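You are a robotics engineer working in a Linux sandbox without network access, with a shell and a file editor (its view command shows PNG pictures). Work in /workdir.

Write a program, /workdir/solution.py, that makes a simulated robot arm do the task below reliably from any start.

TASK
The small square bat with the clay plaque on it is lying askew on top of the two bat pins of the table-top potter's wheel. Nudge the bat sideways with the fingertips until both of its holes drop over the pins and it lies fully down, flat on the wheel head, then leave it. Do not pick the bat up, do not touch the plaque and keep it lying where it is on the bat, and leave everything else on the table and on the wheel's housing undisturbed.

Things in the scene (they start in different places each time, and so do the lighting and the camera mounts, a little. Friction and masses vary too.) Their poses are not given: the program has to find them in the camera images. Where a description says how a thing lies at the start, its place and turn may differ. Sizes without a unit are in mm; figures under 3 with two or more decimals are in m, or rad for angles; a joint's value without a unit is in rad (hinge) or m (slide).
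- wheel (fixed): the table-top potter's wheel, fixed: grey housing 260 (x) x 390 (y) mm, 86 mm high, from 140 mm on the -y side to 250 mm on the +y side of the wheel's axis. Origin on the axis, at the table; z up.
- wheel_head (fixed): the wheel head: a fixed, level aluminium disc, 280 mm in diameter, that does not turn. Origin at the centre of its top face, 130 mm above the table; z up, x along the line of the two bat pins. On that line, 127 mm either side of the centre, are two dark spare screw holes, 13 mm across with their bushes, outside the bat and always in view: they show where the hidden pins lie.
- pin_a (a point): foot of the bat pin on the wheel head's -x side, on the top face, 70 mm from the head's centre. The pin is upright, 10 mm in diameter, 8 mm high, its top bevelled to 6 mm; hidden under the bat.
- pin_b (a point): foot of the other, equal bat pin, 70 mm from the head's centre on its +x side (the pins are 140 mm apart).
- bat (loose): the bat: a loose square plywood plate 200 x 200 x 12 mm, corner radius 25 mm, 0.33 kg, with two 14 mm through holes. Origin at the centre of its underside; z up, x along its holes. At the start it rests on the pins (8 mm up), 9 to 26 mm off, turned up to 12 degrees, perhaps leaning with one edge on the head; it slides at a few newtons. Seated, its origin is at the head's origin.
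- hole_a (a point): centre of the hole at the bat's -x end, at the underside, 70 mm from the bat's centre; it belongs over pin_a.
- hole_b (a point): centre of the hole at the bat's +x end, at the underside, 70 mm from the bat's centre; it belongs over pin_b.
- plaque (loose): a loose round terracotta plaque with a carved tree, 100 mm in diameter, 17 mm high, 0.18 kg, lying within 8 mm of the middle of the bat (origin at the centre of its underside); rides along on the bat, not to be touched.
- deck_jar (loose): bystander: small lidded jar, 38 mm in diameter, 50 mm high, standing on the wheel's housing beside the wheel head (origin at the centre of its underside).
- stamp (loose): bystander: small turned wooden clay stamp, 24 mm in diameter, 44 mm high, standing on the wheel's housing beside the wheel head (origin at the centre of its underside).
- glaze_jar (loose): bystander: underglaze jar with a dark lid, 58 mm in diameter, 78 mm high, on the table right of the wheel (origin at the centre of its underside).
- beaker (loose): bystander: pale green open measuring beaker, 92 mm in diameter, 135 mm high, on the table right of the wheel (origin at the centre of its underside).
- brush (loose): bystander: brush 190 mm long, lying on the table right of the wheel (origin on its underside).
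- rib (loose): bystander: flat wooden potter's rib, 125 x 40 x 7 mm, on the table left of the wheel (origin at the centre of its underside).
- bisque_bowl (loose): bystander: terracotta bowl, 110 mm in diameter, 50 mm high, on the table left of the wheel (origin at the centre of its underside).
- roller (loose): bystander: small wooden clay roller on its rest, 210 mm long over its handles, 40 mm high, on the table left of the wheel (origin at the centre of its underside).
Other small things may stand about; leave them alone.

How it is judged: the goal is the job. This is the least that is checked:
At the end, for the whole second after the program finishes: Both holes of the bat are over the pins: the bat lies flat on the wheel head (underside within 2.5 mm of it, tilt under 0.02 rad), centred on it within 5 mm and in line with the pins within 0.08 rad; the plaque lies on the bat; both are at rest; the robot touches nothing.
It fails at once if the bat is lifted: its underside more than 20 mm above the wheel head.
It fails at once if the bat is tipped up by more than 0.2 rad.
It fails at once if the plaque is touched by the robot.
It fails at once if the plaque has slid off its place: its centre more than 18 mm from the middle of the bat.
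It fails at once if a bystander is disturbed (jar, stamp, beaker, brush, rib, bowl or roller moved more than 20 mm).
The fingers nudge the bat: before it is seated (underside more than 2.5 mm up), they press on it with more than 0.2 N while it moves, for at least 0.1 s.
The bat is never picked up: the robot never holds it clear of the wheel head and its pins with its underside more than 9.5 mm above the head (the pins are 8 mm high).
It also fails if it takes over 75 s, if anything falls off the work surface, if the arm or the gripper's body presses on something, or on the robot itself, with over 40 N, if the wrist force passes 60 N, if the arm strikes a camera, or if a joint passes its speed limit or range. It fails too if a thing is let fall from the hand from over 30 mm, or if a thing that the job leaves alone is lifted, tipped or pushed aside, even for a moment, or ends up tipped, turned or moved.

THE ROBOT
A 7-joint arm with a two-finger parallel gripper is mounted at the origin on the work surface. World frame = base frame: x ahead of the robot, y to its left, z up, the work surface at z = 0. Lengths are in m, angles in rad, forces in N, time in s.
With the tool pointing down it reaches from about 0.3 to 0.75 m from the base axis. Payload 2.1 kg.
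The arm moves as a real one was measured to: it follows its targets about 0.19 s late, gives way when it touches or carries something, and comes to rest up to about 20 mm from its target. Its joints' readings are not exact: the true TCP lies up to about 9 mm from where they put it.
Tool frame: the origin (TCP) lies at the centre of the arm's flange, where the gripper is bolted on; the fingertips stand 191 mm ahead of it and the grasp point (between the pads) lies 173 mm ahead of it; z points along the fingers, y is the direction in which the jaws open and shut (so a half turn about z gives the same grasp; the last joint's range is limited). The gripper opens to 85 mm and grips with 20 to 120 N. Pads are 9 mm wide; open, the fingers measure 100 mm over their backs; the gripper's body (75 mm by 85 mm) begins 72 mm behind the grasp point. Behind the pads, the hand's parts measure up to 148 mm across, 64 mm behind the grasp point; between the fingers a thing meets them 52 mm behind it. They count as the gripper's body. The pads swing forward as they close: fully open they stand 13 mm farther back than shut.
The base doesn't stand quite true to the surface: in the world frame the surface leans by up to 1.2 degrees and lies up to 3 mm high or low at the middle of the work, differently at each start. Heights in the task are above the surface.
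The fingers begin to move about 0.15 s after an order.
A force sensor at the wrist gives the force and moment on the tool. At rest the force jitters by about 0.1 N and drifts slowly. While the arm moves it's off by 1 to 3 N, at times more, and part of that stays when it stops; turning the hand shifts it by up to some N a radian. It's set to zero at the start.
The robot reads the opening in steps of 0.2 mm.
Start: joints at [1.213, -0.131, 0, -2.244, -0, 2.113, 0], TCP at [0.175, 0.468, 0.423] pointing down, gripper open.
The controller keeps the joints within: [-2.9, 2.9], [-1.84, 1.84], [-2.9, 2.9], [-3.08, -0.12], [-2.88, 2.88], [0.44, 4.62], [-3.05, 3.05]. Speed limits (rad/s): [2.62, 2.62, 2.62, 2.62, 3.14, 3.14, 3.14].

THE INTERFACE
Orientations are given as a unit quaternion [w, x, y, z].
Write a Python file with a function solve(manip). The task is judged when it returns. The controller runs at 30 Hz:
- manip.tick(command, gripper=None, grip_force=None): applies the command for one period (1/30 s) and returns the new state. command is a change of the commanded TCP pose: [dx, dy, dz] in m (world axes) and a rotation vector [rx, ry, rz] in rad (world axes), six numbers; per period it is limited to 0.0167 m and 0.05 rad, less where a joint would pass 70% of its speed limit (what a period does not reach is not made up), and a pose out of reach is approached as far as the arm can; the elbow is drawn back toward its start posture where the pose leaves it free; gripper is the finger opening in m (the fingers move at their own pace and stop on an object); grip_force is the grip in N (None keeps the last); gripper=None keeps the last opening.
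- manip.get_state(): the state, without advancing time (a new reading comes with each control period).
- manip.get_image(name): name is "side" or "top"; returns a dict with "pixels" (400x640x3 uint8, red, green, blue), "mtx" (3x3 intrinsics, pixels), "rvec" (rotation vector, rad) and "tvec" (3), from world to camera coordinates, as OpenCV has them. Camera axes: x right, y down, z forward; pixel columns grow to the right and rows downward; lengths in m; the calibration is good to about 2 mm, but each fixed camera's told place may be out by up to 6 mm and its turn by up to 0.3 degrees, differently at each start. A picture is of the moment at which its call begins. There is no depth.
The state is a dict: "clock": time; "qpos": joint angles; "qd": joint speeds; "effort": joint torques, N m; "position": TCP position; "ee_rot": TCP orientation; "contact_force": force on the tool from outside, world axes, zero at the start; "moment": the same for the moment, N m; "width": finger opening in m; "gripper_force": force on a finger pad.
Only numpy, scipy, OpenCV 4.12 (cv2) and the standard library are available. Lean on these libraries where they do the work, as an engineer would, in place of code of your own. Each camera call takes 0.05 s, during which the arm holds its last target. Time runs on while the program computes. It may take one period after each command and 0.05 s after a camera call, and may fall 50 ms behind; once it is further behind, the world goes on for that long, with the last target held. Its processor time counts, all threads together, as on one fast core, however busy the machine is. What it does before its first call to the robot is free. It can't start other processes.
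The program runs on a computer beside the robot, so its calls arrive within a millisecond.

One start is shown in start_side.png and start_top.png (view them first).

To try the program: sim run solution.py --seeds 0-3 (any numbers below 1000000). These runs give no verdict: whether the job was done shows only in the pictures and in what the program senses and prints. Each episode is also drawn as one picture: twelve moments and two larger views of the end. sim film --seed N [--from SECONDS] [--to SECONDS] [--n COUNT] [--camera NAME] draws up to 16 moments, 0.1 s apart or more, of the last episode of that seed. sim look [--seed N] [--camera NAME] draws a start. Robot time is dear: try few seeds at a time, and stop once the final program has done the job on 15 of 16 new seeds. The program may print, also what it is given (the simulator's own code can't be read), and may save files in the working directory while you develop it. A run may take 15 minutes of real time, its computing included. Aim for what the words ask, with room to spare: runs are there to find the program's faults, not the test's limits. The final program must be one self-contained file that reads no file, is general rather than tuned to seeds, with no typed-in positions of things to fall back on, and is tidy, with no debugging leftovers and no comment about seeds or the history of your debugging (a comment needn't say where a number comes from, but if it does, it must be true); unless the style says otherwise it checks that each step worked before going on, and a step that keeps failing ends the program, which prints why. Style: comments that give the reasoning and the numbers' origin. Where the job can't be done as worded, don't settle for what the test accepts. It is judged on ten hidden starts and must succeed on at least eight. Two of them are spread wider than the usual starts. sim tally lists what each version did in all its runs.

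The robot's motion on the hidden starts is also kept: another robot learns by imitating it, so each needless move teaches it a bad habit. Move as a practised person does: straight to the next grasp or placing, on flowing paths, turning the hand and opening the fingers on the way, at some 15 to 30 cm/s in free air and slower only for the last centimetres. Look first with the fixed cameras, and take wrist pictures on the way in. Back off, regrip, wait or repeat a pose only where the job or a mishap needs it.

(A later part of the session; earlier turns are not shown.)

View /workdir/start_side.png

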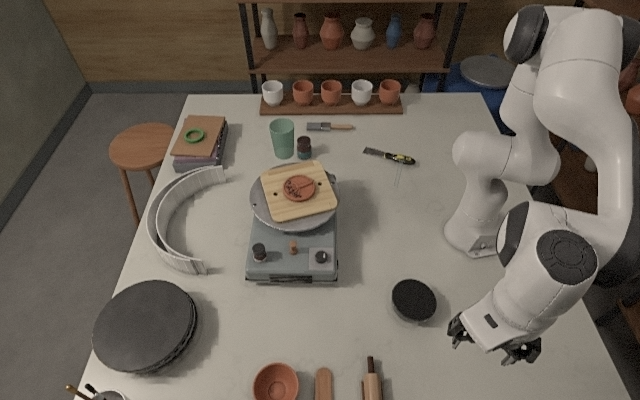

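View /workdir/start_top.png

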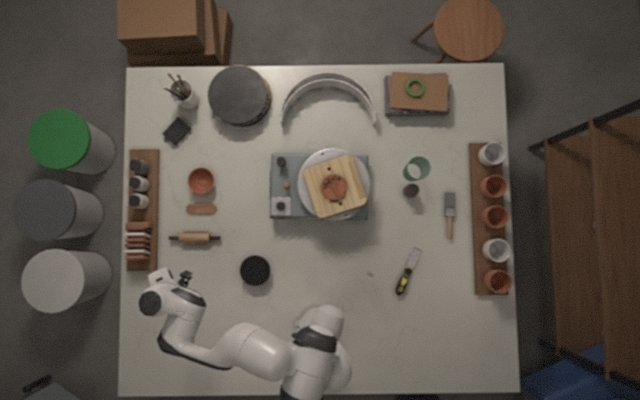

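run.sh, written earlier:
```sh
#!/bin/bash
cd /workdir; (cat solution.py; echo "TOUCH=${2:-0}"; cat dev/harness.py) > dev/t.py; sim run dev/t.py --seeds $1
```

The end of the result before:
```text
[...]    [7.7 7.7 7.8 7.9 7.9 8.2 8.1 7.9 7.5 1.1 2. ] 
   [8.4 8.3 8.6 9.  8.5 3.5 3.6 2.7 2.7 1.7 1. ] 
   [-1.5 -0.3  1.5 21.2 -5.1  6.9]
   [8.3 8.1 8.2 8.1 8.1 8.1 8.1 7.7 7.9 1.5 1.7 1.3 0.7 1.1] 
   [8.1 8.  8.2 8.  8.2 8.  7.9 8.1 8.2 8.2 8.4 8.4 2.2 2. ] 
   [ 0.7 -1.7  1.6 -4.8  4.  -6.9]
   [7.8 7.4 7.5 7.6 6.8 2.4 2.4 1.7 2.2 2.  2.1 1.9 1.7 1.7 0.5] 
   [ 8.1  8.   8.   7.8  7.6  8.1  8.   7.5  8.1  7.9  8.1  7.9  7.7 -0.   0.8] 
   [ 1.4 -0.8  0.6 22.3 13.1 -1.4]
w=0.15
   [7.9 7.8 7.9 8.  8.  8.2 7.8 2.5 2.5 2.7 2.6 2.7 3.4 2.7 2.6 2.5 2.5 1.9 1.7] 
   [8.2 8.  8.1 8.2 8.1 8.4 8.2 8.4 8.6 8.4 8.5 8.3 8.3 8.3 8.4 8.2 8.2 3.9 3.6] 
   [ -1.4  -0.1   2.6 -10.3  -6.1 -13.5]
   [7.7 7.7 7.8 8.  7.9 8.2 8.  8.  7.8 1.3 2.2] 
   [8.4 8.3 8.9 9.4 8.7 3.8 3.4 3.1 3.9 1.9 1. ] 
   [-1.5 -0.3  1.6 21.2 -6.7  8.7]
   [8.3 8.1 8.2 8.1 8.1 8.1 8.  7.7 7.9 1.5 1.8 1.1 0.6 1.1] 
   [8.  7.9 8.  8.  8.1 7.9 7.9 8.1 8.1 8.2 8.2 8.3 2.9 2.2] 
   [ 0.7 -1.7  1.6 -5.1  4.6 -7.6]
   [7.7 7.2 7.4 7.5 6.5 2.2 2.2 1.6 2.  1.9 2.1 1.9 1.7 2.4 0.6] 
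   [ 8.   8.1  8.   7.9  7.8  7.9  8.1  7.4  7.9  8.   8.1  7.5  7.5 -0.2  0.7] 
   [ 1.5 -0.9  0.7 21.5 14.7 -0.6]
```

```bash
cd /workdir; python3 - <<'E'
s=open('solution.py').read()
s=s.replace('''def hole_heights(bat):
    """Height of the bat's underside at its two holes."""
    return place(bat, np.c_[PINS, [0, 0]])[:, 2]''','''def heights(bat):
    """Height of the bat's underside over the foot of each pin."""
    normal = turn(*bat[3:])[:, 2]
    return bat[2] - (PINS - bat[:2]) @ normal[:2] / normal[2]''').replace("hole_heights(","heights(")
s=s.replace('''            return self.misfits(sights)

''','''            resting = (heights(self.bat) - PIN_H) / 0.0004 if with_head else []
            return np.r_[self.misfits(sights), resting]

''').replace("spread = [9, 9, 0.003, 9, 0.01, 0.01, 9, 9, 0.0005, 9, 0.08, 0.004]","spread = [9, 9, 0.003, 9, 0.01, 0.01, 9, 9, 0.003, 9, 0.08, 0.03]").replace(" On its pins the bat can only rock.","")
s=s.replace("PUSH_Z = 0.005      # clear of the head, yet 7 mm below the top of an edge that lies on it","PUSH_Z = BAT_T / 2  # as far above the head as below the top of an edge that lies on it")
s=s.replace("np.minimum(levers(bat, tips, hole) / 0.3 - 0.08, 0.25)","levers(bat, tips, hole) / 0.3 - 0.08")
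s=s.replace("abs(change[3:]).max() / 0.8","abs(change[3:]).max() / 0.9")
a=s.index('def push(');b=s.index('def withdraw(')
s=s[:a]+'''def push(arm, scene, contact, inward):
    """Close in on the bat and steer it onto the pins; returns why the push ended."""
    rest, load, began = arm.force(), np.zeros(3), arm.clock
    # Until the bat is seen to stir, keep going in: the fingertips' place is not known well.
    goal, speed = contact + STAND_OFF * inward, 0.035
    still, stirred = None, False
    while arm.clock - began < 8:   # twice what a long push takes
        for _ in range(4):
            arm.glide(goal, speed)
            force = arm.force() - rest
            load += 0.3 * (force - load)   # smoothed, to let knocks pass
            if force[2] > 4 + 0.5 * np.hypot(*force[:2]) and goal[2] < contact[2] + 0.003:
                goal[2] += 0.001   # a fingertip grazes the head
            if np.linalg.norm(load) > 10:   # sliding takes 1 to 3 N
                return "blocked" if stirred else TOO_LOW
        hand = arm.measured()
        if not scene.track(arm.state):
            return "the bat is hidden"
        bat, caught = scene.bat, scene.caught()
        if caught.all():
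            return "both holes dropped"
        tips = fingertips(hand)
        edge, normals = nearest_edge(bat, tips)
        gap = np.min(np.sum((tips - edge) * normals, axis=1)) - TIP_R
        if gap < 0.003 - STAND_OFF:
            return TOO_HIGH
        if still is None:
            still = holes(bat)
        stirred = stirred or abs(holes(bat) - still).max() > 0.001

        merit, pivot, shift, swing = (part[0] for part in best_moves(bat, tips[None], caught))
        # Slow enough at the end that the bat moves 2 mm, its play on the pins, between looks.
        remaining = np.linalg.norm(carried(tips, pivot, shift, swing) - tips, axis=1).max()
        speed = np.clip(1.3 * remaining, 0.009, 0.022)
        if not stirred:
            speed = max(speed, min(2 * gap, 0.035))
            continue
        if merit < (-0.03 if caught.any() else -0.45):
            return "the bat can't be steered from here"
        if caught.any():   # aim a little past, to take up the play; the second pin will stop it
            shift, swing = -0.001 * normals.mean(0), swing + np.copysign(0.04, swing)
        # The hand makes the move that the bat has to make.
        goal = np.r_[carried(hand[:2], pivot, shift, swing), goal[2], hand[3] + swing, goal[4]]
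    return "too slow"


'''+s[b:]
s=s.replace('''    def follow(self, path):''','''    def glide(self, goal, speed):
        """One period of easing toward a goal that may change, at a speed of the fingertips."""
        dt = min(self.elapsed(), 0.15)
        pose = self.pose + self.velocity * dt
        way = goal - pose
        length = max(np.linalg.norm(way[:2]), abs(way[3]) * SPAN / 2, 1e-6)
        wanted = way * min(speed / length, 5)
        wanted[2] = 2.5 * way[2]
        velocity = self.velocity + 0.4 * (wanted - self.velocity)
        velocity[2] = wanted[2]   # so that the height never overshoots
        self.step(pose, pose + self.DELAY * velocity, velocity)

    def follow(self, path):''')
s=s.replace("-0.1795 + 0.0079","-0.1800 + 0.0079")
s=s.replace("t > path.duration - 0.15:","t > path.duration - 0.1:")
open('solution.py','w').write(s)
E
sed -i 's/hole_heights/heights/g' dev/show.py dev/replay.py; python3 dev/replay.py | grep -v -e start -e end; rm data/r_*; dev/run.sh 2-7 1
```

```text
data/r_51_-4.pkl [6.7 7.  7.  6.6] [ 506.3  -41.9  128.9 2849.7   -2.2    8.2] [-13.8  17.4   6.9  13.6 -63.   -1.4]
   [7.8 7.3 7.5 7.7 7.7 8.1 7.3 2.2 2.6 2.5 2.7 2.6 2.8 2.9 2.8 2.7 2.2 0.9 0.7] 
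   [8.3 7.5 7.8 8.1 7.7 8.5 7.8 8.6 9.1 9.2 8.9 8.9 8.9 8.9 9.1 9.  8.2 2.6 2.6] 
   [ -1.5   0.    1.6 -10.6  -5.  -13.7]
data/r_53_-10.pkl [7.3 7.  7.  7. ] [ 531.5 -101.7  130.8 3275.5    8.    -4.2] [  11.     5.8    7.7 -136.2  -67.2   -1. ]
   [7.8 7.9 8.3 8.2 8.3 8.1 8.  7.7 6.8 0.5 1.3] 
   [8.2 8.1 8.  8.2 8.  2.8 3.3 2.1 2.1 1.4 0.8] 
   [-1.5 -0.2  1.1 24.  -3.3  3.1]
data/r_53_-4.pkl [7.5 6.1 7.  7. ] [ 533.5  -44.7  131.1 1082.6   -5.8  -10.8] [-16.7  13.7   7.    2.  -72.5  -0.5]
   [ 8.3  8.2  8.2  8.1  8.2  8.1  8.1  7.7  7.7  0.8  0.9  0.7 -0.1  0.2] 
   [8.3 8.1 8.4 8.2 8.4 8.2 7.8 8.  8.3 8.  8.2 7.9 1.  1.1] 
   [ 0.6 -2.   0.6 -3.6  1.3 -6.9]
data/r_66_-5.pkl [5.  6.4 6.9 7. ] [662.8 -51.3 126.3 863.4  -0.3   5. ] [-16.8  -2.1   7.9   0.3  80.1  -1.8]
   [7.9 7.5 7.4 7.6 6.7 2.5 2.3 1.5 2.  1.7 1.8 1.5 1.5 0.7 0.2] 
   [8.2 7.8 7.9 7.8 7.4 7.8 7.7 7.1 7.8 7.6 7.7 7.7 7.3 0.6 0.5] 
   [ 1.3 -0.8  0.3 24.4 10.3 -2. ]
seed 2: ran (15.87 s, 0.13 s of it while the program computed)
  peaks (forces smoothed over 0.04 s; joint_speed as a share of its limit): {'wrist_N': 6.09, 'joint_speed': 0.24}
  printed:
    nudge 1: both holes dropped; holes 2.5 and 2.2 mm from their pins, bat 1.0 mm up, tilt 0.002 rad
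    the bat is seated
    head [ 531.5 -101.7  130.8 3275.5    8.    -4.2] bat0 [  11.     5.8    7.7 -136.2  -67.2   -1. ] sighted [ 5.4  5.1 -0.9] t 7.6
    touch z 0.5, gap 7.1, bat -2.3 n world [-1.  -0.1  0. ]
    data/r_53_-10.pkl
seed 3: ran (16.02 s, 0.12 s of it while the program computed)
  peaks (forces smoothed over 0.04 s; joint_speed as a share of its limit): {'wrist_N': 5.37, 'joint_speed': 0.21}
  printed:
    nudge 1: both holes dropped; holes 1.8 and 2.1 mm from their pins, bat 0.5 mm up, tilt 0.008 rad
    the bat is seated
    head [ 533.5  -44.7  131.1 1082.6   -5.8  -10.8] bat0 [-16.7  13.7   7.    2.  -72.5  -0.5] sighted [-1.9 -0.9  0.2] t 7.9
    touch z 1.6, gap 6.9, bat -0.9 n world [-0.5 -0.9  0. ]
    data/r_53_-4.pkl
seed 4: ran (15.82 s, 0.28 s of it while the program computed)
  peaks (forces smoothed over 0.04 s; joint_speed as a share of its limit): {'wrist_N': 4.23, 'joint_speed': 0.21}
  printed:
    nudge 1: both holes dropped; holes 1.6 and 0.5 mm from their pins, bat 0.1 mm up, tilt 0.012 rad
    the bat is seated
    head [662.8 -51.3 126.3 863.4  -0.3   5. ] bat0 [-16.8  -2.1   7.9   0.3  80.1  -1.8] sighted [-2.7 -0.9 -9. ] t 7.8
    touch z 2.1, gap 8.3, bat -2.1 n world [-0.6 -0.8  0. ]
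    data/r_66_-5.pkl
seed 5: ran (15.0 s, 0.2 s of it while the program computed)
  peaks (forces smoothed over 0.04 s; joint_speed as a share of its limit): {'wrist_N': 5.02, 'joint_speed': 0.28}
  printed:
    nudge 1: both holes dropped; holes 2.8 and 1.5 mm from their pins, bat 1.7 mm up, tilt 0.011 rad
    the bat is seated
    head [554.4 151.6 131.3 195.7   6.4   1.9] bat0 [  -9.3  -17.8    6.8 -111.2   70.9    0.5] sighted [-1.8 -0.5 -3.8] t 7.0
    touch z 1.1, gap 10.3, bat -2.2 n world [ 0.2 -1.   0. ]
    data/r_55_15.pkl
seed 6: ran (16.23 s, 0.2 s of it while the program computed)
  peaks (forces smoothed over 0.04 s; joint_speed as a share of its limit): {'wrist_N': 4.85, 'joint_speed': 0.22}
  printed:
    nudge 1: both holes dropped; holes 2.3 and 1.1 mm from their pins, bat 0.8 mm up, tilt 0.004 rad
    the bat is seated
    head [ 480.6  -84.6  129.9 2009.7   -4.5    6.6] bat0 [-15.8  14.6   7.1 144.4 -64.7  -1.1] sighted [-3.9  1.2 -3.7] t 8.4
    touch z 2.6, gap 8.1, bat -1.3 n world [ 0.4 -0.9  0. ]
    data/r_48_-8.pkl
seed 7: ran (15.43 s, 0.37 s of it while the program computed)
  peaks (forces smoothed over 0.04 s; joint_speed as a share of its limit): {'wrist_N': 5.08, 'joint_speed': 0.31}
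  printed:
    nudge 1: both holes dropped; holes 2.4 and 1.8 mm from their pins, bat 1.0 mm up, tilt 0.012 rad
    the bat is seated
    head [ 532.6   66.6  131.1 1831.3    7.9   -6.4] bat0 [ 15.7  -1.2   8.3 -91.5 -66.9  -2.2] sighted [-0.7 -1.1 -6.5] t 7.2
    touch z 2.1, gap 3.0, bat -1.9 n world [-0.3  1.   0. ]
    data/r_53_7.pkl
seed 2 drawn, picture: /workdir/pics/film_23_2.png
seed 3 drawn, picture: /workdir/pics/film_23_3.png
seed 4 drawn, picture: /workdir/pics/film_23_4.png
seed 5 drawn, picture: /workdir/pics/film_23_5.png
seed 6 drawn, picture: /workdir/pics/film_23_6.png
seed 7 drawn, picture: /workdir/pics/film_23_7.png
6 run
```

```bash
cd /workdir; cat > dev/plot.py <<'E'
import sys,pickle,glob;sys.path.insert(0,'.')
from solution import *
class M:
    def __init__(s,I):s.I=I;s.k=-1
    def get_image(s,n):s.k+=1;return s.I[s.k][2]
def plaque(sc,cam):
    g=np.arange(-.068,.0681,.001);X,Y=np.meshgrid(g,g);v=sample(cam.rgb,cam.project(sc.bat_points(np.dstack([X,Y,0*X+.027]))));r=(v[...,0]-v[...,1])/(v[...,0]+v[...,1]+1)
    m=r>(np.percentile(r,80)+np.percentile(r,15))/2;return np.array([X[m].mean(),Y[m].mean()])*1e3
tiles=[]
for f in (sys.argv[1:] or sorted(glob.glob('data/r_*'))):
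    d=pickle.load(open(f,'rb'));L=[l for l in d['L'] if l['tag']!='touch'];t=np.array([l['clock'] for l in L]);k=np.r_[np.nonzero(np.diff(t)>1)[0]+1,len(t)][0];L=L[:k];t=t[:k]
    p=np.array([l['position']+l['off']+tool_rotation(l).apply(TIP) for l in L]);z=((p-d['head'][:3])@turn(*d['head'][3:]))[:,2]
    pr=np.array([l['position']+tool_rotation(l).apply(TIP) for l in L]);v=np.linalg.norm(np.diff(pr,axis=0),axis=1)/np.diff(t);F=np.array([l['contact_force'] for l in L])
    im=np.full((320,900,3),255,np.uint8)
    for y in range(0,320,50):cv2.line(im,(0,310-y),(900,310-y),(225,225,225))
    for y,c,tt in((v*1000,(0,0,255),t[1:]),(z*2500,(255,0,0),t),(np.linalg.norm(F-F[0],axis=1)*10,(0,160,0),t)):cv2.polylines(im,[np.int32(np.c_[tt*95,310-y])],0,c)
    cv2.putText(im,f,(600,20),0,.6,0);tiles.append(im)
    m=M(d['I']);sc=Scene(m);a=plaque(sc,sc.side);tr=[x for x in d['TR'] if x[5]=='withdraw' and x[7]<=70]
    if tr:sc.bat=tr[-1][1];sc.side.load(d['I'][tr[-1][7]-1][2]['pixels'])
    zz=z[[l['tag']=='push' for l in L]][4:]
    print(f,'plaque',a.round(1),plaque(sc,sc.side).round(1) if tr else None,'push z %.1f..%.1f'%(zz.min()*1e3,zz.max()*1e3),'vmax %.2f'%v.max(),'q7 %.2f'%max(abs(l['qpos'][6]) for l in L),'q4 %.2f %.2f'%(min(l['qpos'][3] for l in L),max(l['qpos'][3] for l in L)))
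tiles=tiles[:8]
while len(tiles)%2:tiles.append(tiles[0]*0)
cv2.imwrite('/tmp/z.png',cv2.vconcat([cv2.hconcat(tiles[i:i+2]) for i in range(0,len(tiles),2)]))
E
python3 dev/plot.py; python3 dev/show.py data/r_48_-8.pkl;python3 dev/show.py data/r_55_15.pkl
```

View /tmp/z.png

```text
data/r_48_-8.pkl plaque [ 7.9 -6.4] [ 9.  -3.7] push z 5.4..7.8 vmax 0.31 q7 0.83 q4 -2.67 -2.06
data/r_53_-10.pkl plaque [-0.2 -7.1] [-1.2 -6.8] push z 4.5..9.5 vmax 0.30 q7 0.55 q4 -2.79 -2.24
data/r_53_-4.pkl plaque [6.9 4.3] [7. 6.] push z 4.8..9.6 vmax 0.30 q7 1.34 q4 -2.78 -2.24
data/r_53_7.pkl plaque [12.1 14.6] [ 22.2 -17.7] push z 5.5..8.9 vmax 0.30 q7 1.67 q4 -2.37 -2.19
data/r_55_15.pkl plaque [-0.7 13.4] [-0.6 12.2] push z 5.4..9.1 vmax 0.30 q7 1.77 q4 -2.51 -2.09
data/r_66_-5.pkl plaque [7.  3.3] [6.4 2.8] push z 6.1..8.4 vmax 0.32 q7 1.24 q4 -2.58 -1.89
5.07 push holes [-14.7   4.3 -16.1  24.5] h [7.8 8.1] tx -61 hand [ -141.7    16.      7.5 -3000.6] err [-1.3  0.2 -1.7] gap [19.5 19.9] F [ 0.3 -7.8  0.2] m0.09 a sw30 83ms
5.30 push holes [-14.3   4.5 -15.8  24.6] h [7.7 8.3] tx -60 hand [ -131.8     9.3     7.7 -2993.3] err [ 1.7 -4.   0.1] gap [11.5 11.1] F [ 0.8 -6.8 -0.3] m0.08 a sw30 81ms
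5.53 push holes [-13.4   5.1 -14.8  24.9] h [7.3 7.9] tx -58 hand [ -124.8     9.2     6.6 -2995.5] err [ 1.9 -1.5 -0.2] gap [5.6 5.2] F [ 0.4 -7.8  0.7] m0.08 a sw60 91ms
5.77 push holes [-11.6   4.4 -13.   24.6] h [7.3 7.9] tx -59 hand [ -123.2     8.8     6.7 -2993.9] err [-1.5  0.3  0.3] gap [5.6 5.4] F [-0.2 -8.8  1. ] m0.08 a sw30 75ms
6.00 push holes [-5.2 -0.1 -7.2 23.9] h [6.4 7.5] tx -60 hand [ -117.3     3.7     6.8 -2974.4] err [ 0.1 -2.4  0.5] gap [5.7 6.1] F [ 0.7 -8.   0.7] m0.09 a sw0 76ms
6.23 push holes [-0.2  1.4 -2.4 25.8] h [1.8 7.9] tx   5 hand [ -111.3     2.1     5.4 -2965.1] err [ 2.7 -2.2 -0.7] gap [5.4 5.3] F [ 0.9 -7.   1. ] m0.12 a sw-175 87ms
6.47 push holes [-0.2  1.5 -2.2 25.4] h [1.9 8. ] tx   4 hand [ -112.6     4.      5.7 -2981.1] err [-0.5 -0.4 -0.4] gap [5.8 6.9] F [ 0.7 -7.3 -0.3] m0.13 a sw-172 130ms
6.70 push holes [ 1.3  2.1  0.2 19.7] h [1.7 7.4] tx   0 hand [ -112.6     6.7     5.8 -3068.4] err [-1.6 -0.4 -0.3] gap [ 5.5 10.4] F [ 1.5 -8.3 -1.3] m0.13 a sw-126 93ms
6.93 push holes [1.5 1.6 1.4 6.7] h [1.3 7.1] tx  -1 hand [ -110.8     9.9     5.9 -3142.1] err [-0.3 -0.2 -0.1] gap [5.2 8.6] F [ 1.1 -8.   0.1] m0.13 a sw-36 80ms
7.17 push holes [ 1.2  2.   1.1 -0.2] h [0.1 1.3] tx  -0 hand [ -110.2    12.5     6.  -3195.5] err [-0.2  0.3 -0. ] gap [4.7 8.3] F [ 0.4 -8.7 -0.2] m0.07 a sw16 104ms
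8.30 with holes [ 1.1  2.1  1.1 -0.2] h [0.6 1.1] tx   3 hand [ -123.3    16.2    76.4 -3191.6] err [-0.3 -1.1  6.4] gap [18.  21.2] F [-0.2 -7.6  1. ] m0.05 a sw16 78ms
13.83 touc holes [ 1.3  2.   1.3 -0.1] h [0.6 1.2] tx   1 hand [ -106.8     0.2     8.5 -3139.1] err [-2.2  0.2  0.8] gap [3.9 2.2] F [  2.6 -10.2  -1.6] m0.11 a sw15 104ms
4.13 push holes [ -8.9  -9.8  -9.7 -24.9] h [8.2 8.2] tx  71 hand [ -43.8 -140.1    7.2 1460.7] err [-1.  -2.2 -2.2] gap [20.9 20.7] F [-1.1 -1.2 -0.5] m0.14 b sw108 223ms
4.37 push holes [ -8.7  -9.7  -9.5 -25. ] h [8.  8.3] tx  71 hand [ -38.2 -126.9    9.1 1468.9] err [0.4 5.  1.4] gap [6.7 7.3] F [-0.2 -0.7  0.5] m0.14 b sw109 90ms
4.60 push holes [ -7.3  -8.1  -8.2 -23.2] h [8.2 8.2] tx  73 hand [ -34.2 -124.4    7.5 1463.4] err [0.2 1.5 0.6] gap [5.9 6. ] F [-1.  -1.4  0.4] m0.15 b sw109 125ms
4.83 push holes [ -4.8  -5.9  -5.7 -21.2] h [7.4 7.6] tx  69 hand [ -31.3 -122.8    6.2 1465.3] err [-0.4 -1.  -0.2] gap [6.3 6.6] F [-1.9 -2.3  0.6] m0.16 b sw110 112ms
5.07 push holes [ -0.2   1.2  -1.1 -14.6] h [2.2 8.1] tx   4 hand [ -25.6 -116.9    6.7 1487. ] err [1.1 2.  0.4] gap [6.  8.7] F [-1.3 -0.3  0.2] m0.35 a sw113 248ms
5.30 push holes [  0.2   1.7  -0.4 -11.5] h [2.7 8.2] tx   5 hand [ -20.4 -116.4    5.7 1520.1] err [ 2.  -0.1 -0.4] gap [5.9 9.9] F [-1.2 -2.1  0.1] m0.36 a sw94 241ms
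5.53 push holes [ 0.3  2.4  0.  -5.7] h [2.  8.2] tx   7 hand [ -16.5 -114.1    5.7 1555.4] err [ 1.6 -0.3 -0.3] gap [ 6.3 10.2] F [-1.  -2.1 -0.5] m0.35 a sw58 91ms
5.77 push holes [-0.3  2.7 -0.3  1.2] h [1.1 1.7] tx   8 hand [ -12.3 -109.9    5.4 1585.8] err [ 2.1  2.2 -0.6] gap [5.7 8.1] F [-1.2 -0.9  0.3] m0.35 a sw11 254ms
6.90 with holes [-0.3  2.8 -0.3  1.5] h [1.4 1.9] tx  10 hand [ -20.  -120.4   75.6 1583.9] err [0.2 0.7 5.6] gap [16.7 18.8] F [-1.4 -1.1  0.1] m0.33 a sw10 141ms
12.57 touc holes [-0.3  2.9 -0.3  1.5] h [1.4 0.9] tx   9 hand [   1.4 -108.     5.5 1570.3] err [ 1.4 -4.1 -0.6] gap [4.8 5.7] F [-0.4 -4.9 -0.7] m-0.07 b sw10 75ms
```

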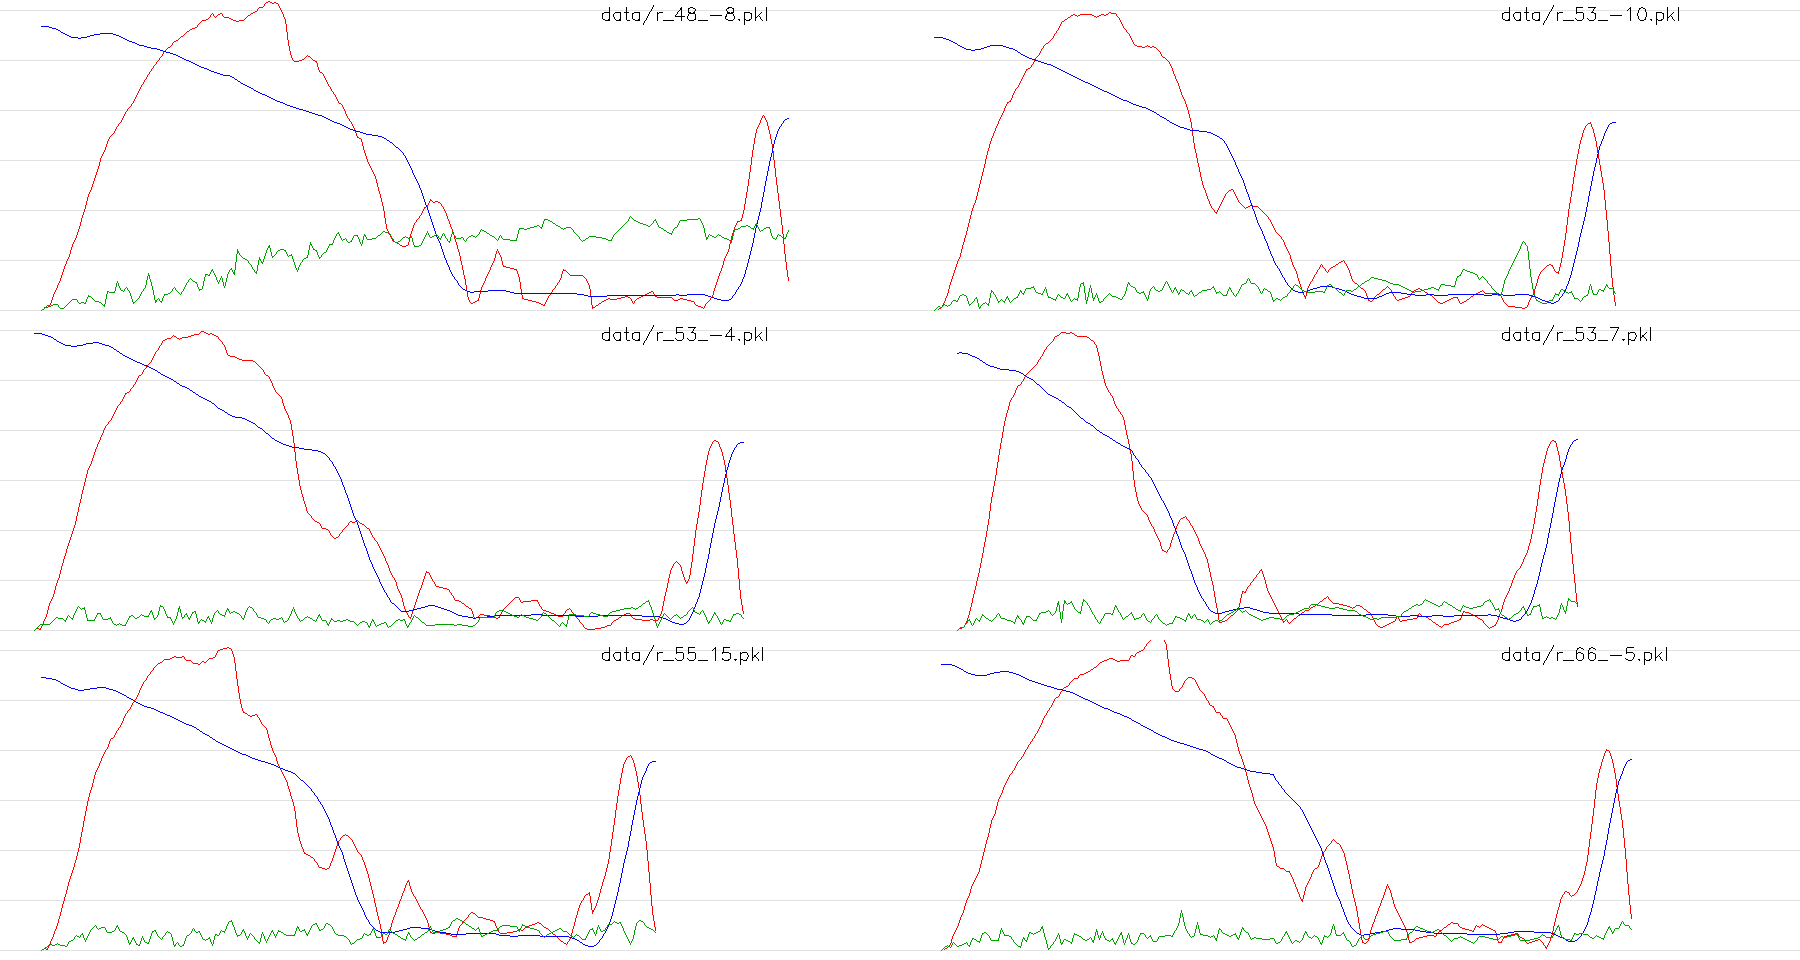

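```bash
cd /workdir; cat > dev/plaque.py <<'E'
import sys,pickle,glob;sys.path.insert(0,'.')
from solution import *
class M:
    def __init__(s,I):s.I=I;s.k=-1
    def get_image(s,n):s.k+=1;return s.I[s.k][2]
def view(sc):
    cam=sc.side;g=np.arange(-.11,.11,.00075);X,Y=np.meshgrid(g,g);v=sample(cam.rgb,cam.project(sc.bat_points(np.dstack([X,Y,0*X+.022]))))
    r=cv2.GaussianBlur(v[...,0]-2*v[...,1]+v[...,2],(0,0),2);gx,gy=np.gradient(r)[::-1];vote=0;c=len(g)//2;n=30
    for o in CIRCLE:
        i,j=c+round(o[1]*.05/.00075),c+round(o[0]*.05/.00075);w=np.s_[i-n:i+n+1,j-n:j+n+1];vote=vote-(gx[w]*o[0]+gy[w]*o[1])
    i,j=np.unravel_index(vote.argmax(),vote.shape);im=(v*1.3).clip(0,255).astype(np.uint8)[...,::-1].copy();cv2.circle(im,(c+j-n,c+i-n),67,(0,255,0))
    return im,np.array([j-n,i-n])*.75
tiles=[]
for f in sorted(glob.glob('data/r_*')):
    d=pickle.load(open(f,'rb'));sc=Scene(M(d['I']));a,p=view(sc);tr=[x for x in d['TR'] if x[5]=='withdraw'][-1]
    last=d['I'][tr[7]-1][2] if tr[7]<=70 else d.get('last')
    if last is None:continue
    sc.bat=tr[1];sc.side.load(last['pixels']);b,q=view(sc);print(f,p,q,'moved %.1f'%np.linalg.norm(p-q));tiles.append(cv2.hconcat([a,b]))
while len(tiles)%3:tiles.append(tiles[0]*0)
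cv2.imwrite('/tmp/z.png',cv2.vconcat([cv2.hconcat(tiles[i:i+3]) for i in range(0,len(tiles),3)]))
E
python3 dev/plaque.py
```

View /tmp/z.png

```text
data/r_48_-8.pkl [ 2.25 -2.25] [ 3.75 -2.25] moved 1.5
data/r_53_-10.pkl [-0.75  0.75] [-0.75 -0.75] moved 1.5
data/r_53_-4.pkl [2.25 0.75] [3.   0.75] moved 0.8
data/r_53_7.pkl [ 6.   14.25] [ 9. 18.] moved 4.8
data/r_55_15.pkl [-1.5   8.25] [-0.75  8.25] moved 0.8
data/r_66_-5.pkl [ 1.5 -1.5] [ 2.25 -1.5 ] moved 0.8
```

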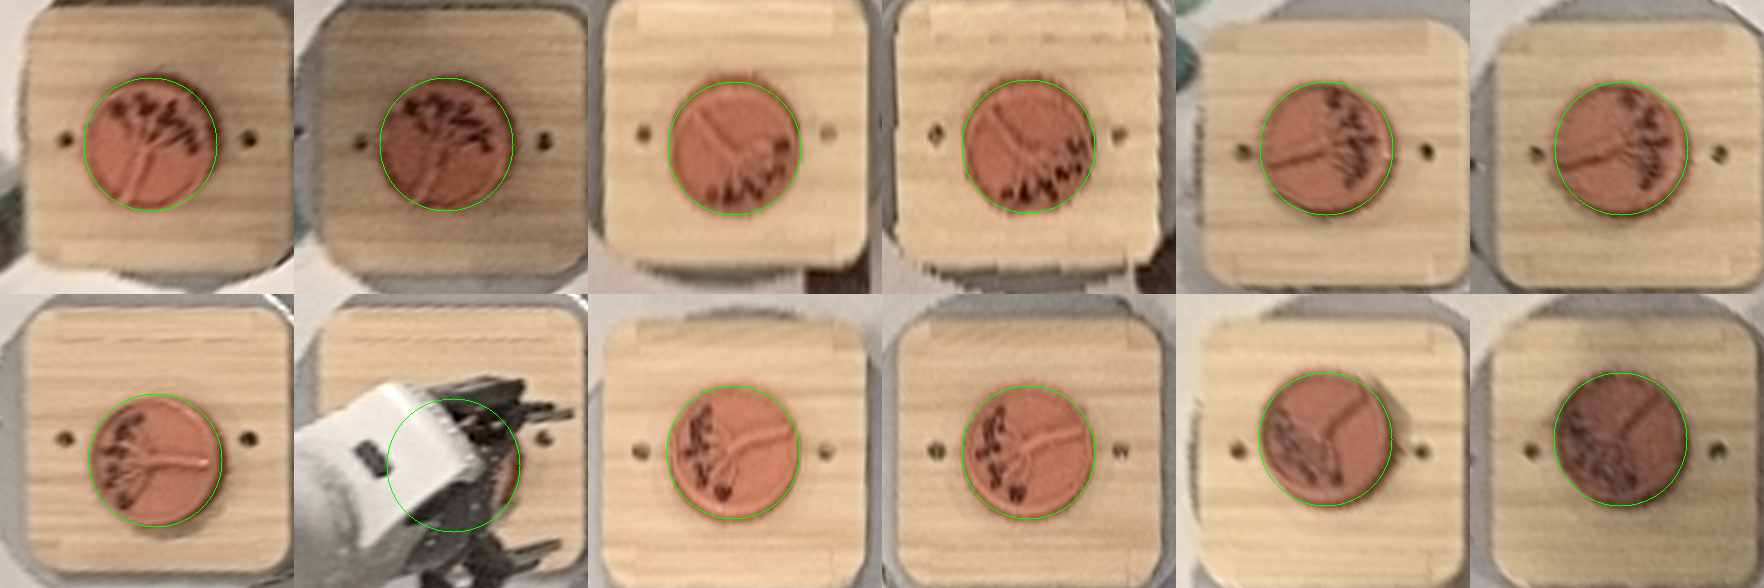

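```bash
cd /workdir; cat > dev/plaque2.py <<'E'
import sys,pickle,glob;sys.path.insert(0,'.')
from solution import *
class M:
    def __init__(s,I):s.I=I;s.k=-1
    def get_image(s,n):s.k+=1;return s.I[s.k][2]
def where(sc,cam,rods=()):
    p=np.zeros(3);img=cam.rgb[...,0]-2*cam.rgb[...,1]+cam.rgb[...,2];keep=cam.yellow;cam.yellow=np.ascontiguousarray(img)
    for reach in(6,3,2):
        P=lambda p:sc.bat_points(p+.05*CIRCLE+.02*UP)
        uv,n,sl=cam.find_edges(P(p),CIRCLE@turn(sc.head[3]+sc.bat[3]).T,reach,True);w=(sl>.3*np.percentile(sl,90))&~cam.behind(rods,P(p))
        if w.sum()<20:p=p*np.nan;break
        p=np.r_[least_squares(lambda q:np.sum((cam.project(P(np.r_[q,0]))-uv)*n,1)*w,p[:2],loss='soft_l1',f_scale=.3,x_scale=.01).x,0]
    cam.yellow=keep;return (p[:2]*1e3).round(1)
for f in sorted(glob.glob('data/r_*')):
    d=pickle.load(open(f,'rb'));sc=Scene(M(d['I']));a=[where(sc,c) for c in sc.cams];tr=[x for x in d['TR'] if x[5]=='withdraw'][-1];b=None
    if tr[7]<=70:
        sc.bat=tr[1];sc.top.load(d['I'][tr[7]-2][2]['pixels']);sc.side.load(d['I'][tr[7]-1][2]['pixels']);b=[where(sc,c,arm_rods(d['I'][tr[7]-1][1])) for c in sc.cams]
    print(f,'start top/side',*a,'end',*(b or []))
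E
python3 dev/plaque2.py
```

```text
data/r_48_-8.pkl start top/side [ 1.6 -2.1] [ 0.8 -1.3] end [nan nan] [ 1.5 -1.1]
data/r_53_-10.pkl start top/side [0.1 2.8] [-0.3  2.8] end [0.1 3.1] [-0.1  2.1]
data/r_53_-4.pkl start top/side [ 1.1 -0.9] [ 1.4 -0.5] end [ 0.5 -0.4] [ 1.5 -0.1]
data/r_53_7.pkl start top/side [ 3.9 14.6] [ 4.5 14.7] end [ 3.7 15.2] [nan nan]
data/r_55_15.pkl start top/side [-1.4  7. ] [-0.9  6.8] end [nan nan] [-1.2  6.5]
data/r_66_-5.pkl start top/side [ 0.2 -3.1] [ 0.4 -3.7] end [-1.1 -2.8] [ 0.8 -3.1]
```

```bash
cd /workdir; python3 - <<'E'
s=open('solution.py').read()
s=s.replace('''# Rim of the dark cap on top of the wrist, in the tool frame with the last joint at zero.
CAP = np.c_[0.0018 + 0.0333 * np.cos(ANGLES), 0.0337 * np.sin(ANGLES),
            -0.1800 + 0.0079''','''# Rim of the dark cap on top of the wrist, in the tool frame with the last joint at zero. Its
# shape was fitted to pictures, and its place trimmed to agree with touches of the fingertips.
CAP = np.c_[0.0018 + 0.0333 * np.cos(ANGLES), 0.0025 + 0.0337 * np.sin(ANGLES),
            -0.1812 + 0.0079''')
s=s.replace("    arm.wound[:] = 0\n","    arm.wound[:2] = 0   # what it gathered pressing on the bat\n")
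s=s.replace("True if both screws show.","True if a screw hole shows.").replace("sights, screws = [], set()","sights, screw_seen = [], False").replace("for k, screw in enumerate(SCREWS):","for screw in SCREWS:").replace("screws.add(k)","screw_seen = True").replace("return len(screws) == 2","return screw_seen")
open('solution.py','w').write(s)
E
time sim look --seed 100 --camera top; ls -t pics | head -3; python3 -c "
import cv2,glob;print([(f,cv2.imread(f).shape) for f in glob.glob('pics/look*')])"
```

```text
picture: /workdir/pics/look_1.png
look_1.png
film_23_7.png
film_23_6.png
[('pics/look_1.png', (400, 640, 3))]

real	0m7.951s
user	0m0.057s
sys	0m0.009s
```

```bash
cd /workdir; mkdir -p data/look; cp pics/look_1.png data/look/100.png; for s in $(seq 101 139); do f=$(sim look --seed $s --camera top | awk '{print $2}'); cp $f data/look/$s.png; done
cat > dev/screen.py <<'E'
import sys,pickle,glob;sys.path.insert(0,'.')
from solution import *
np.set_printoptions(precision=0,suppress=True)
ref=pickle.load(open('data/s5.pkl','rb'))['top'][0];tiles=[]
for f in sorted(glob.glob('data/look/*.png')):
    class M:
        def get_image(s,n):return dict(ref,pixels=cv2.imread(f)[...,::-1])
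    top=Camera(M(),'top')
    try:b=find_bat(top)
    except Failure as e:print(f,e);continue
    h=find_head([top],b);o=(b-h)[:2];print(f[-7:-4],'head',h[:2]*1e3,'off',o*1e3,'yaw %.2f'%(b[3]-h[3]),'reach %.0f'%(1e3*np.linalg.norm(b[:2]+.125*unit(o))),'screws',[round(float(top.find_spot(place(h,s),.006)[1]),2) for s in SCREWS])
    c=top.project(h[:3]);hh=45;k=240/(2*hh);o=c-hh
    im=cv2.warpAffine(top.rgb*1.3,np.array([[k,0,-k*o[0]],[0,k,-k*o[1]]]),(240,240),flags=cv2.INTER_CUBIC).clip(0,255).astype(np.uint8)[...,::-1].copy()
    for u in top.project(place(h,SCREWS)):cv2.circle(im,tuple(np.round((u-o)*k).astype(int)),9,(0,0,255),1)
    for u in top.project(place(b,np.c_[PINS,[BAT_T]*2])):cv2.circle(im,tuple(np.round((u-o)*k).astype(int)),9,(255,0,0),1)
    cv2.putText(im,f[-7:-4],(2,14),0,.5,(0,255,0));tiles.append(im)
while len(tiles)%8:tiles.append(tiles[0]*0)
cv2.imwrite('/tmp/z.png',cv2.vconcat([cv2.hconcat(tiles[i:i+8]) for i in range(0,len(tiles),8)]))
E
python3 dev/screen.py
```

View /tmp/z.png

```text
100 head [592. -50.] off [ 0. 18.] yaw -0.09 reach 599 screws [0.2, 0.21]
101 head [492.  52.] off [  4. -20.] yaw 0.07 reach 528 screws [0.35, 0.17]
102 head [538. -24.] off [18. -4.] yaw -0.05 reach 680 screws [0.26, 0.23]
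103 head [482.  76.] off [ 6. 12.] yaw 0.11 reach 579 screws [0.21, 0.24]
104 head [512.  28.] off [20. -4.] yaw 0.03 reach 655 screws [0.33, 0.34]
105 head [606.  30.] off [14. -6.] yaw 0.09 reach 735 screws [0.26, 0.36]
106 head [554.   6.] off [-18.  -6.] yaw -0.16 reach 419 screws [0.31, 0.25]
107 head [600.  16.] off [ -8. -16.] yaw -0.11 reach 548 screws [0.26, 0.0]
108 head [598. -52.] off [-14.   4.] yaw 0.04 reach 464 screws [0.33, 0.15]
109 head [514.  -6.] off [14. 14.] yaw 0.03 reach 624 screws [0.34, 0.33]
110 head [542.  30.] off [ 6. 10.] yaw -0.09 reach 630 screws [0.34, 0.22]
111 head [ 594. -118.] off [-10.  14.] yaw 0.10 reach 511 screws [0.38, 0.26]
112 head [578. 130.] off [  6. -14.] yaw 0.13 reach 633 screws [0.19, 0.24]
113 head [494.  -8.] off [  6. -16.] yaw 0.01 reach 562 screws [0.19, 0.28]
114 head [614.   0.] off [ 22. -12.] yaw -0.17 reach 749 screws [0.12, 0.26]
115 head [528. -82.] off [  8. -10.] yaw -0.12 reach 643 screws [0.31, 0.32]
116 head [592. -38.] off [12.  6.] yaw -0.12 reach 716 screws [0.3, 0.24]
117 head [490. -86.] off [10. -6.] yaw -0.07 reach 627 screws [0.26, 0.2]
118 head [558.  52.] off [-18.  -4.] yaw 0.14 reach 418 screws [0.17, 0.17]
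119 head [562. -18.] off [-14. -18.] yaw 0.17 reach 490 screws [0.35, 0.23]
120 head [ 542. -172.] off [18. -8.] yaw 0.01 reach 713 screws [0.29, 0.26]
121 head [ 592. -112.] off [  0. -24.] yaw 0.06 reach 647 screws [0.25, 0.29]
122 head [586. -64.] off [-10. -20.] yaw 0.08 reach 556 screws [0.19, 0.33]
123 head [644. -46.] off [ 16. -18.] yaw -0.11 reach 760 screws [0.35, 0.32]
124 head [564. -18.] off [12.  6.] yaw -0.13 reach 689 screws [0.31, 0.26]
125 head [656. -80.] off [ 4. 16.] yaw 0.10 reach 693 screws [0.11, 0.22]
126 head [544. 122.] off [-8. 14.] yaw -0.16 reach 533 screws [0.26, 0.18]
127 head [502. -10.] off [ 6. 18.] yaw -0.14 reach 562 screws [0.22, 0.21]
128 head [466. -76.] off [-2. 12.] yaw -0.05 reach 447 screws [0.27, 0.29]
129 head [602.  22.] off [ 10. -18.] yaw 0.20 reach 681 screws [0.26, 0.23]
130 head [600.  48.] off [ 16. -20.] yaw 0.11 reach 698 screws [0.23, 0.18]
131 head [534.  26.] off [10. 18.] yaw 0.09 reach 624 screws [0.24, 0.27]
132 head [472. 126.] off [-12.  10.] yaw 0.18 reach 423 screws [0.31, 0.34]
133 head [510. -68.] off [-10.   8.] yaw 0.07 reach 403 screws [0.11, 0.17]
134 head [468. -46.] off [8. 6.] yaw -0.06 reach 577 screws [0.3, 0.29]
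135 head [490.  50.] off [14.  6.] yaw -0.13 reach 628 screws [0.31, 0.26]
136 head [440. -68.] off [  8. -16.] yaw -0.15 reach 541 screws [0.19, 0.26]
137 head [496. -72.] off [  4. -12.] yaw 0.13 reach 576 screws [0.27, 0.24]
138 head [458. -34.] off [  2. -10.] yaw -0.08 reach 512 screws [0.19, 0.26]
139 head [436. -96.] off [  0. -20.] yaw -0.16 reach 498 screws [0.25, 0.19]
```

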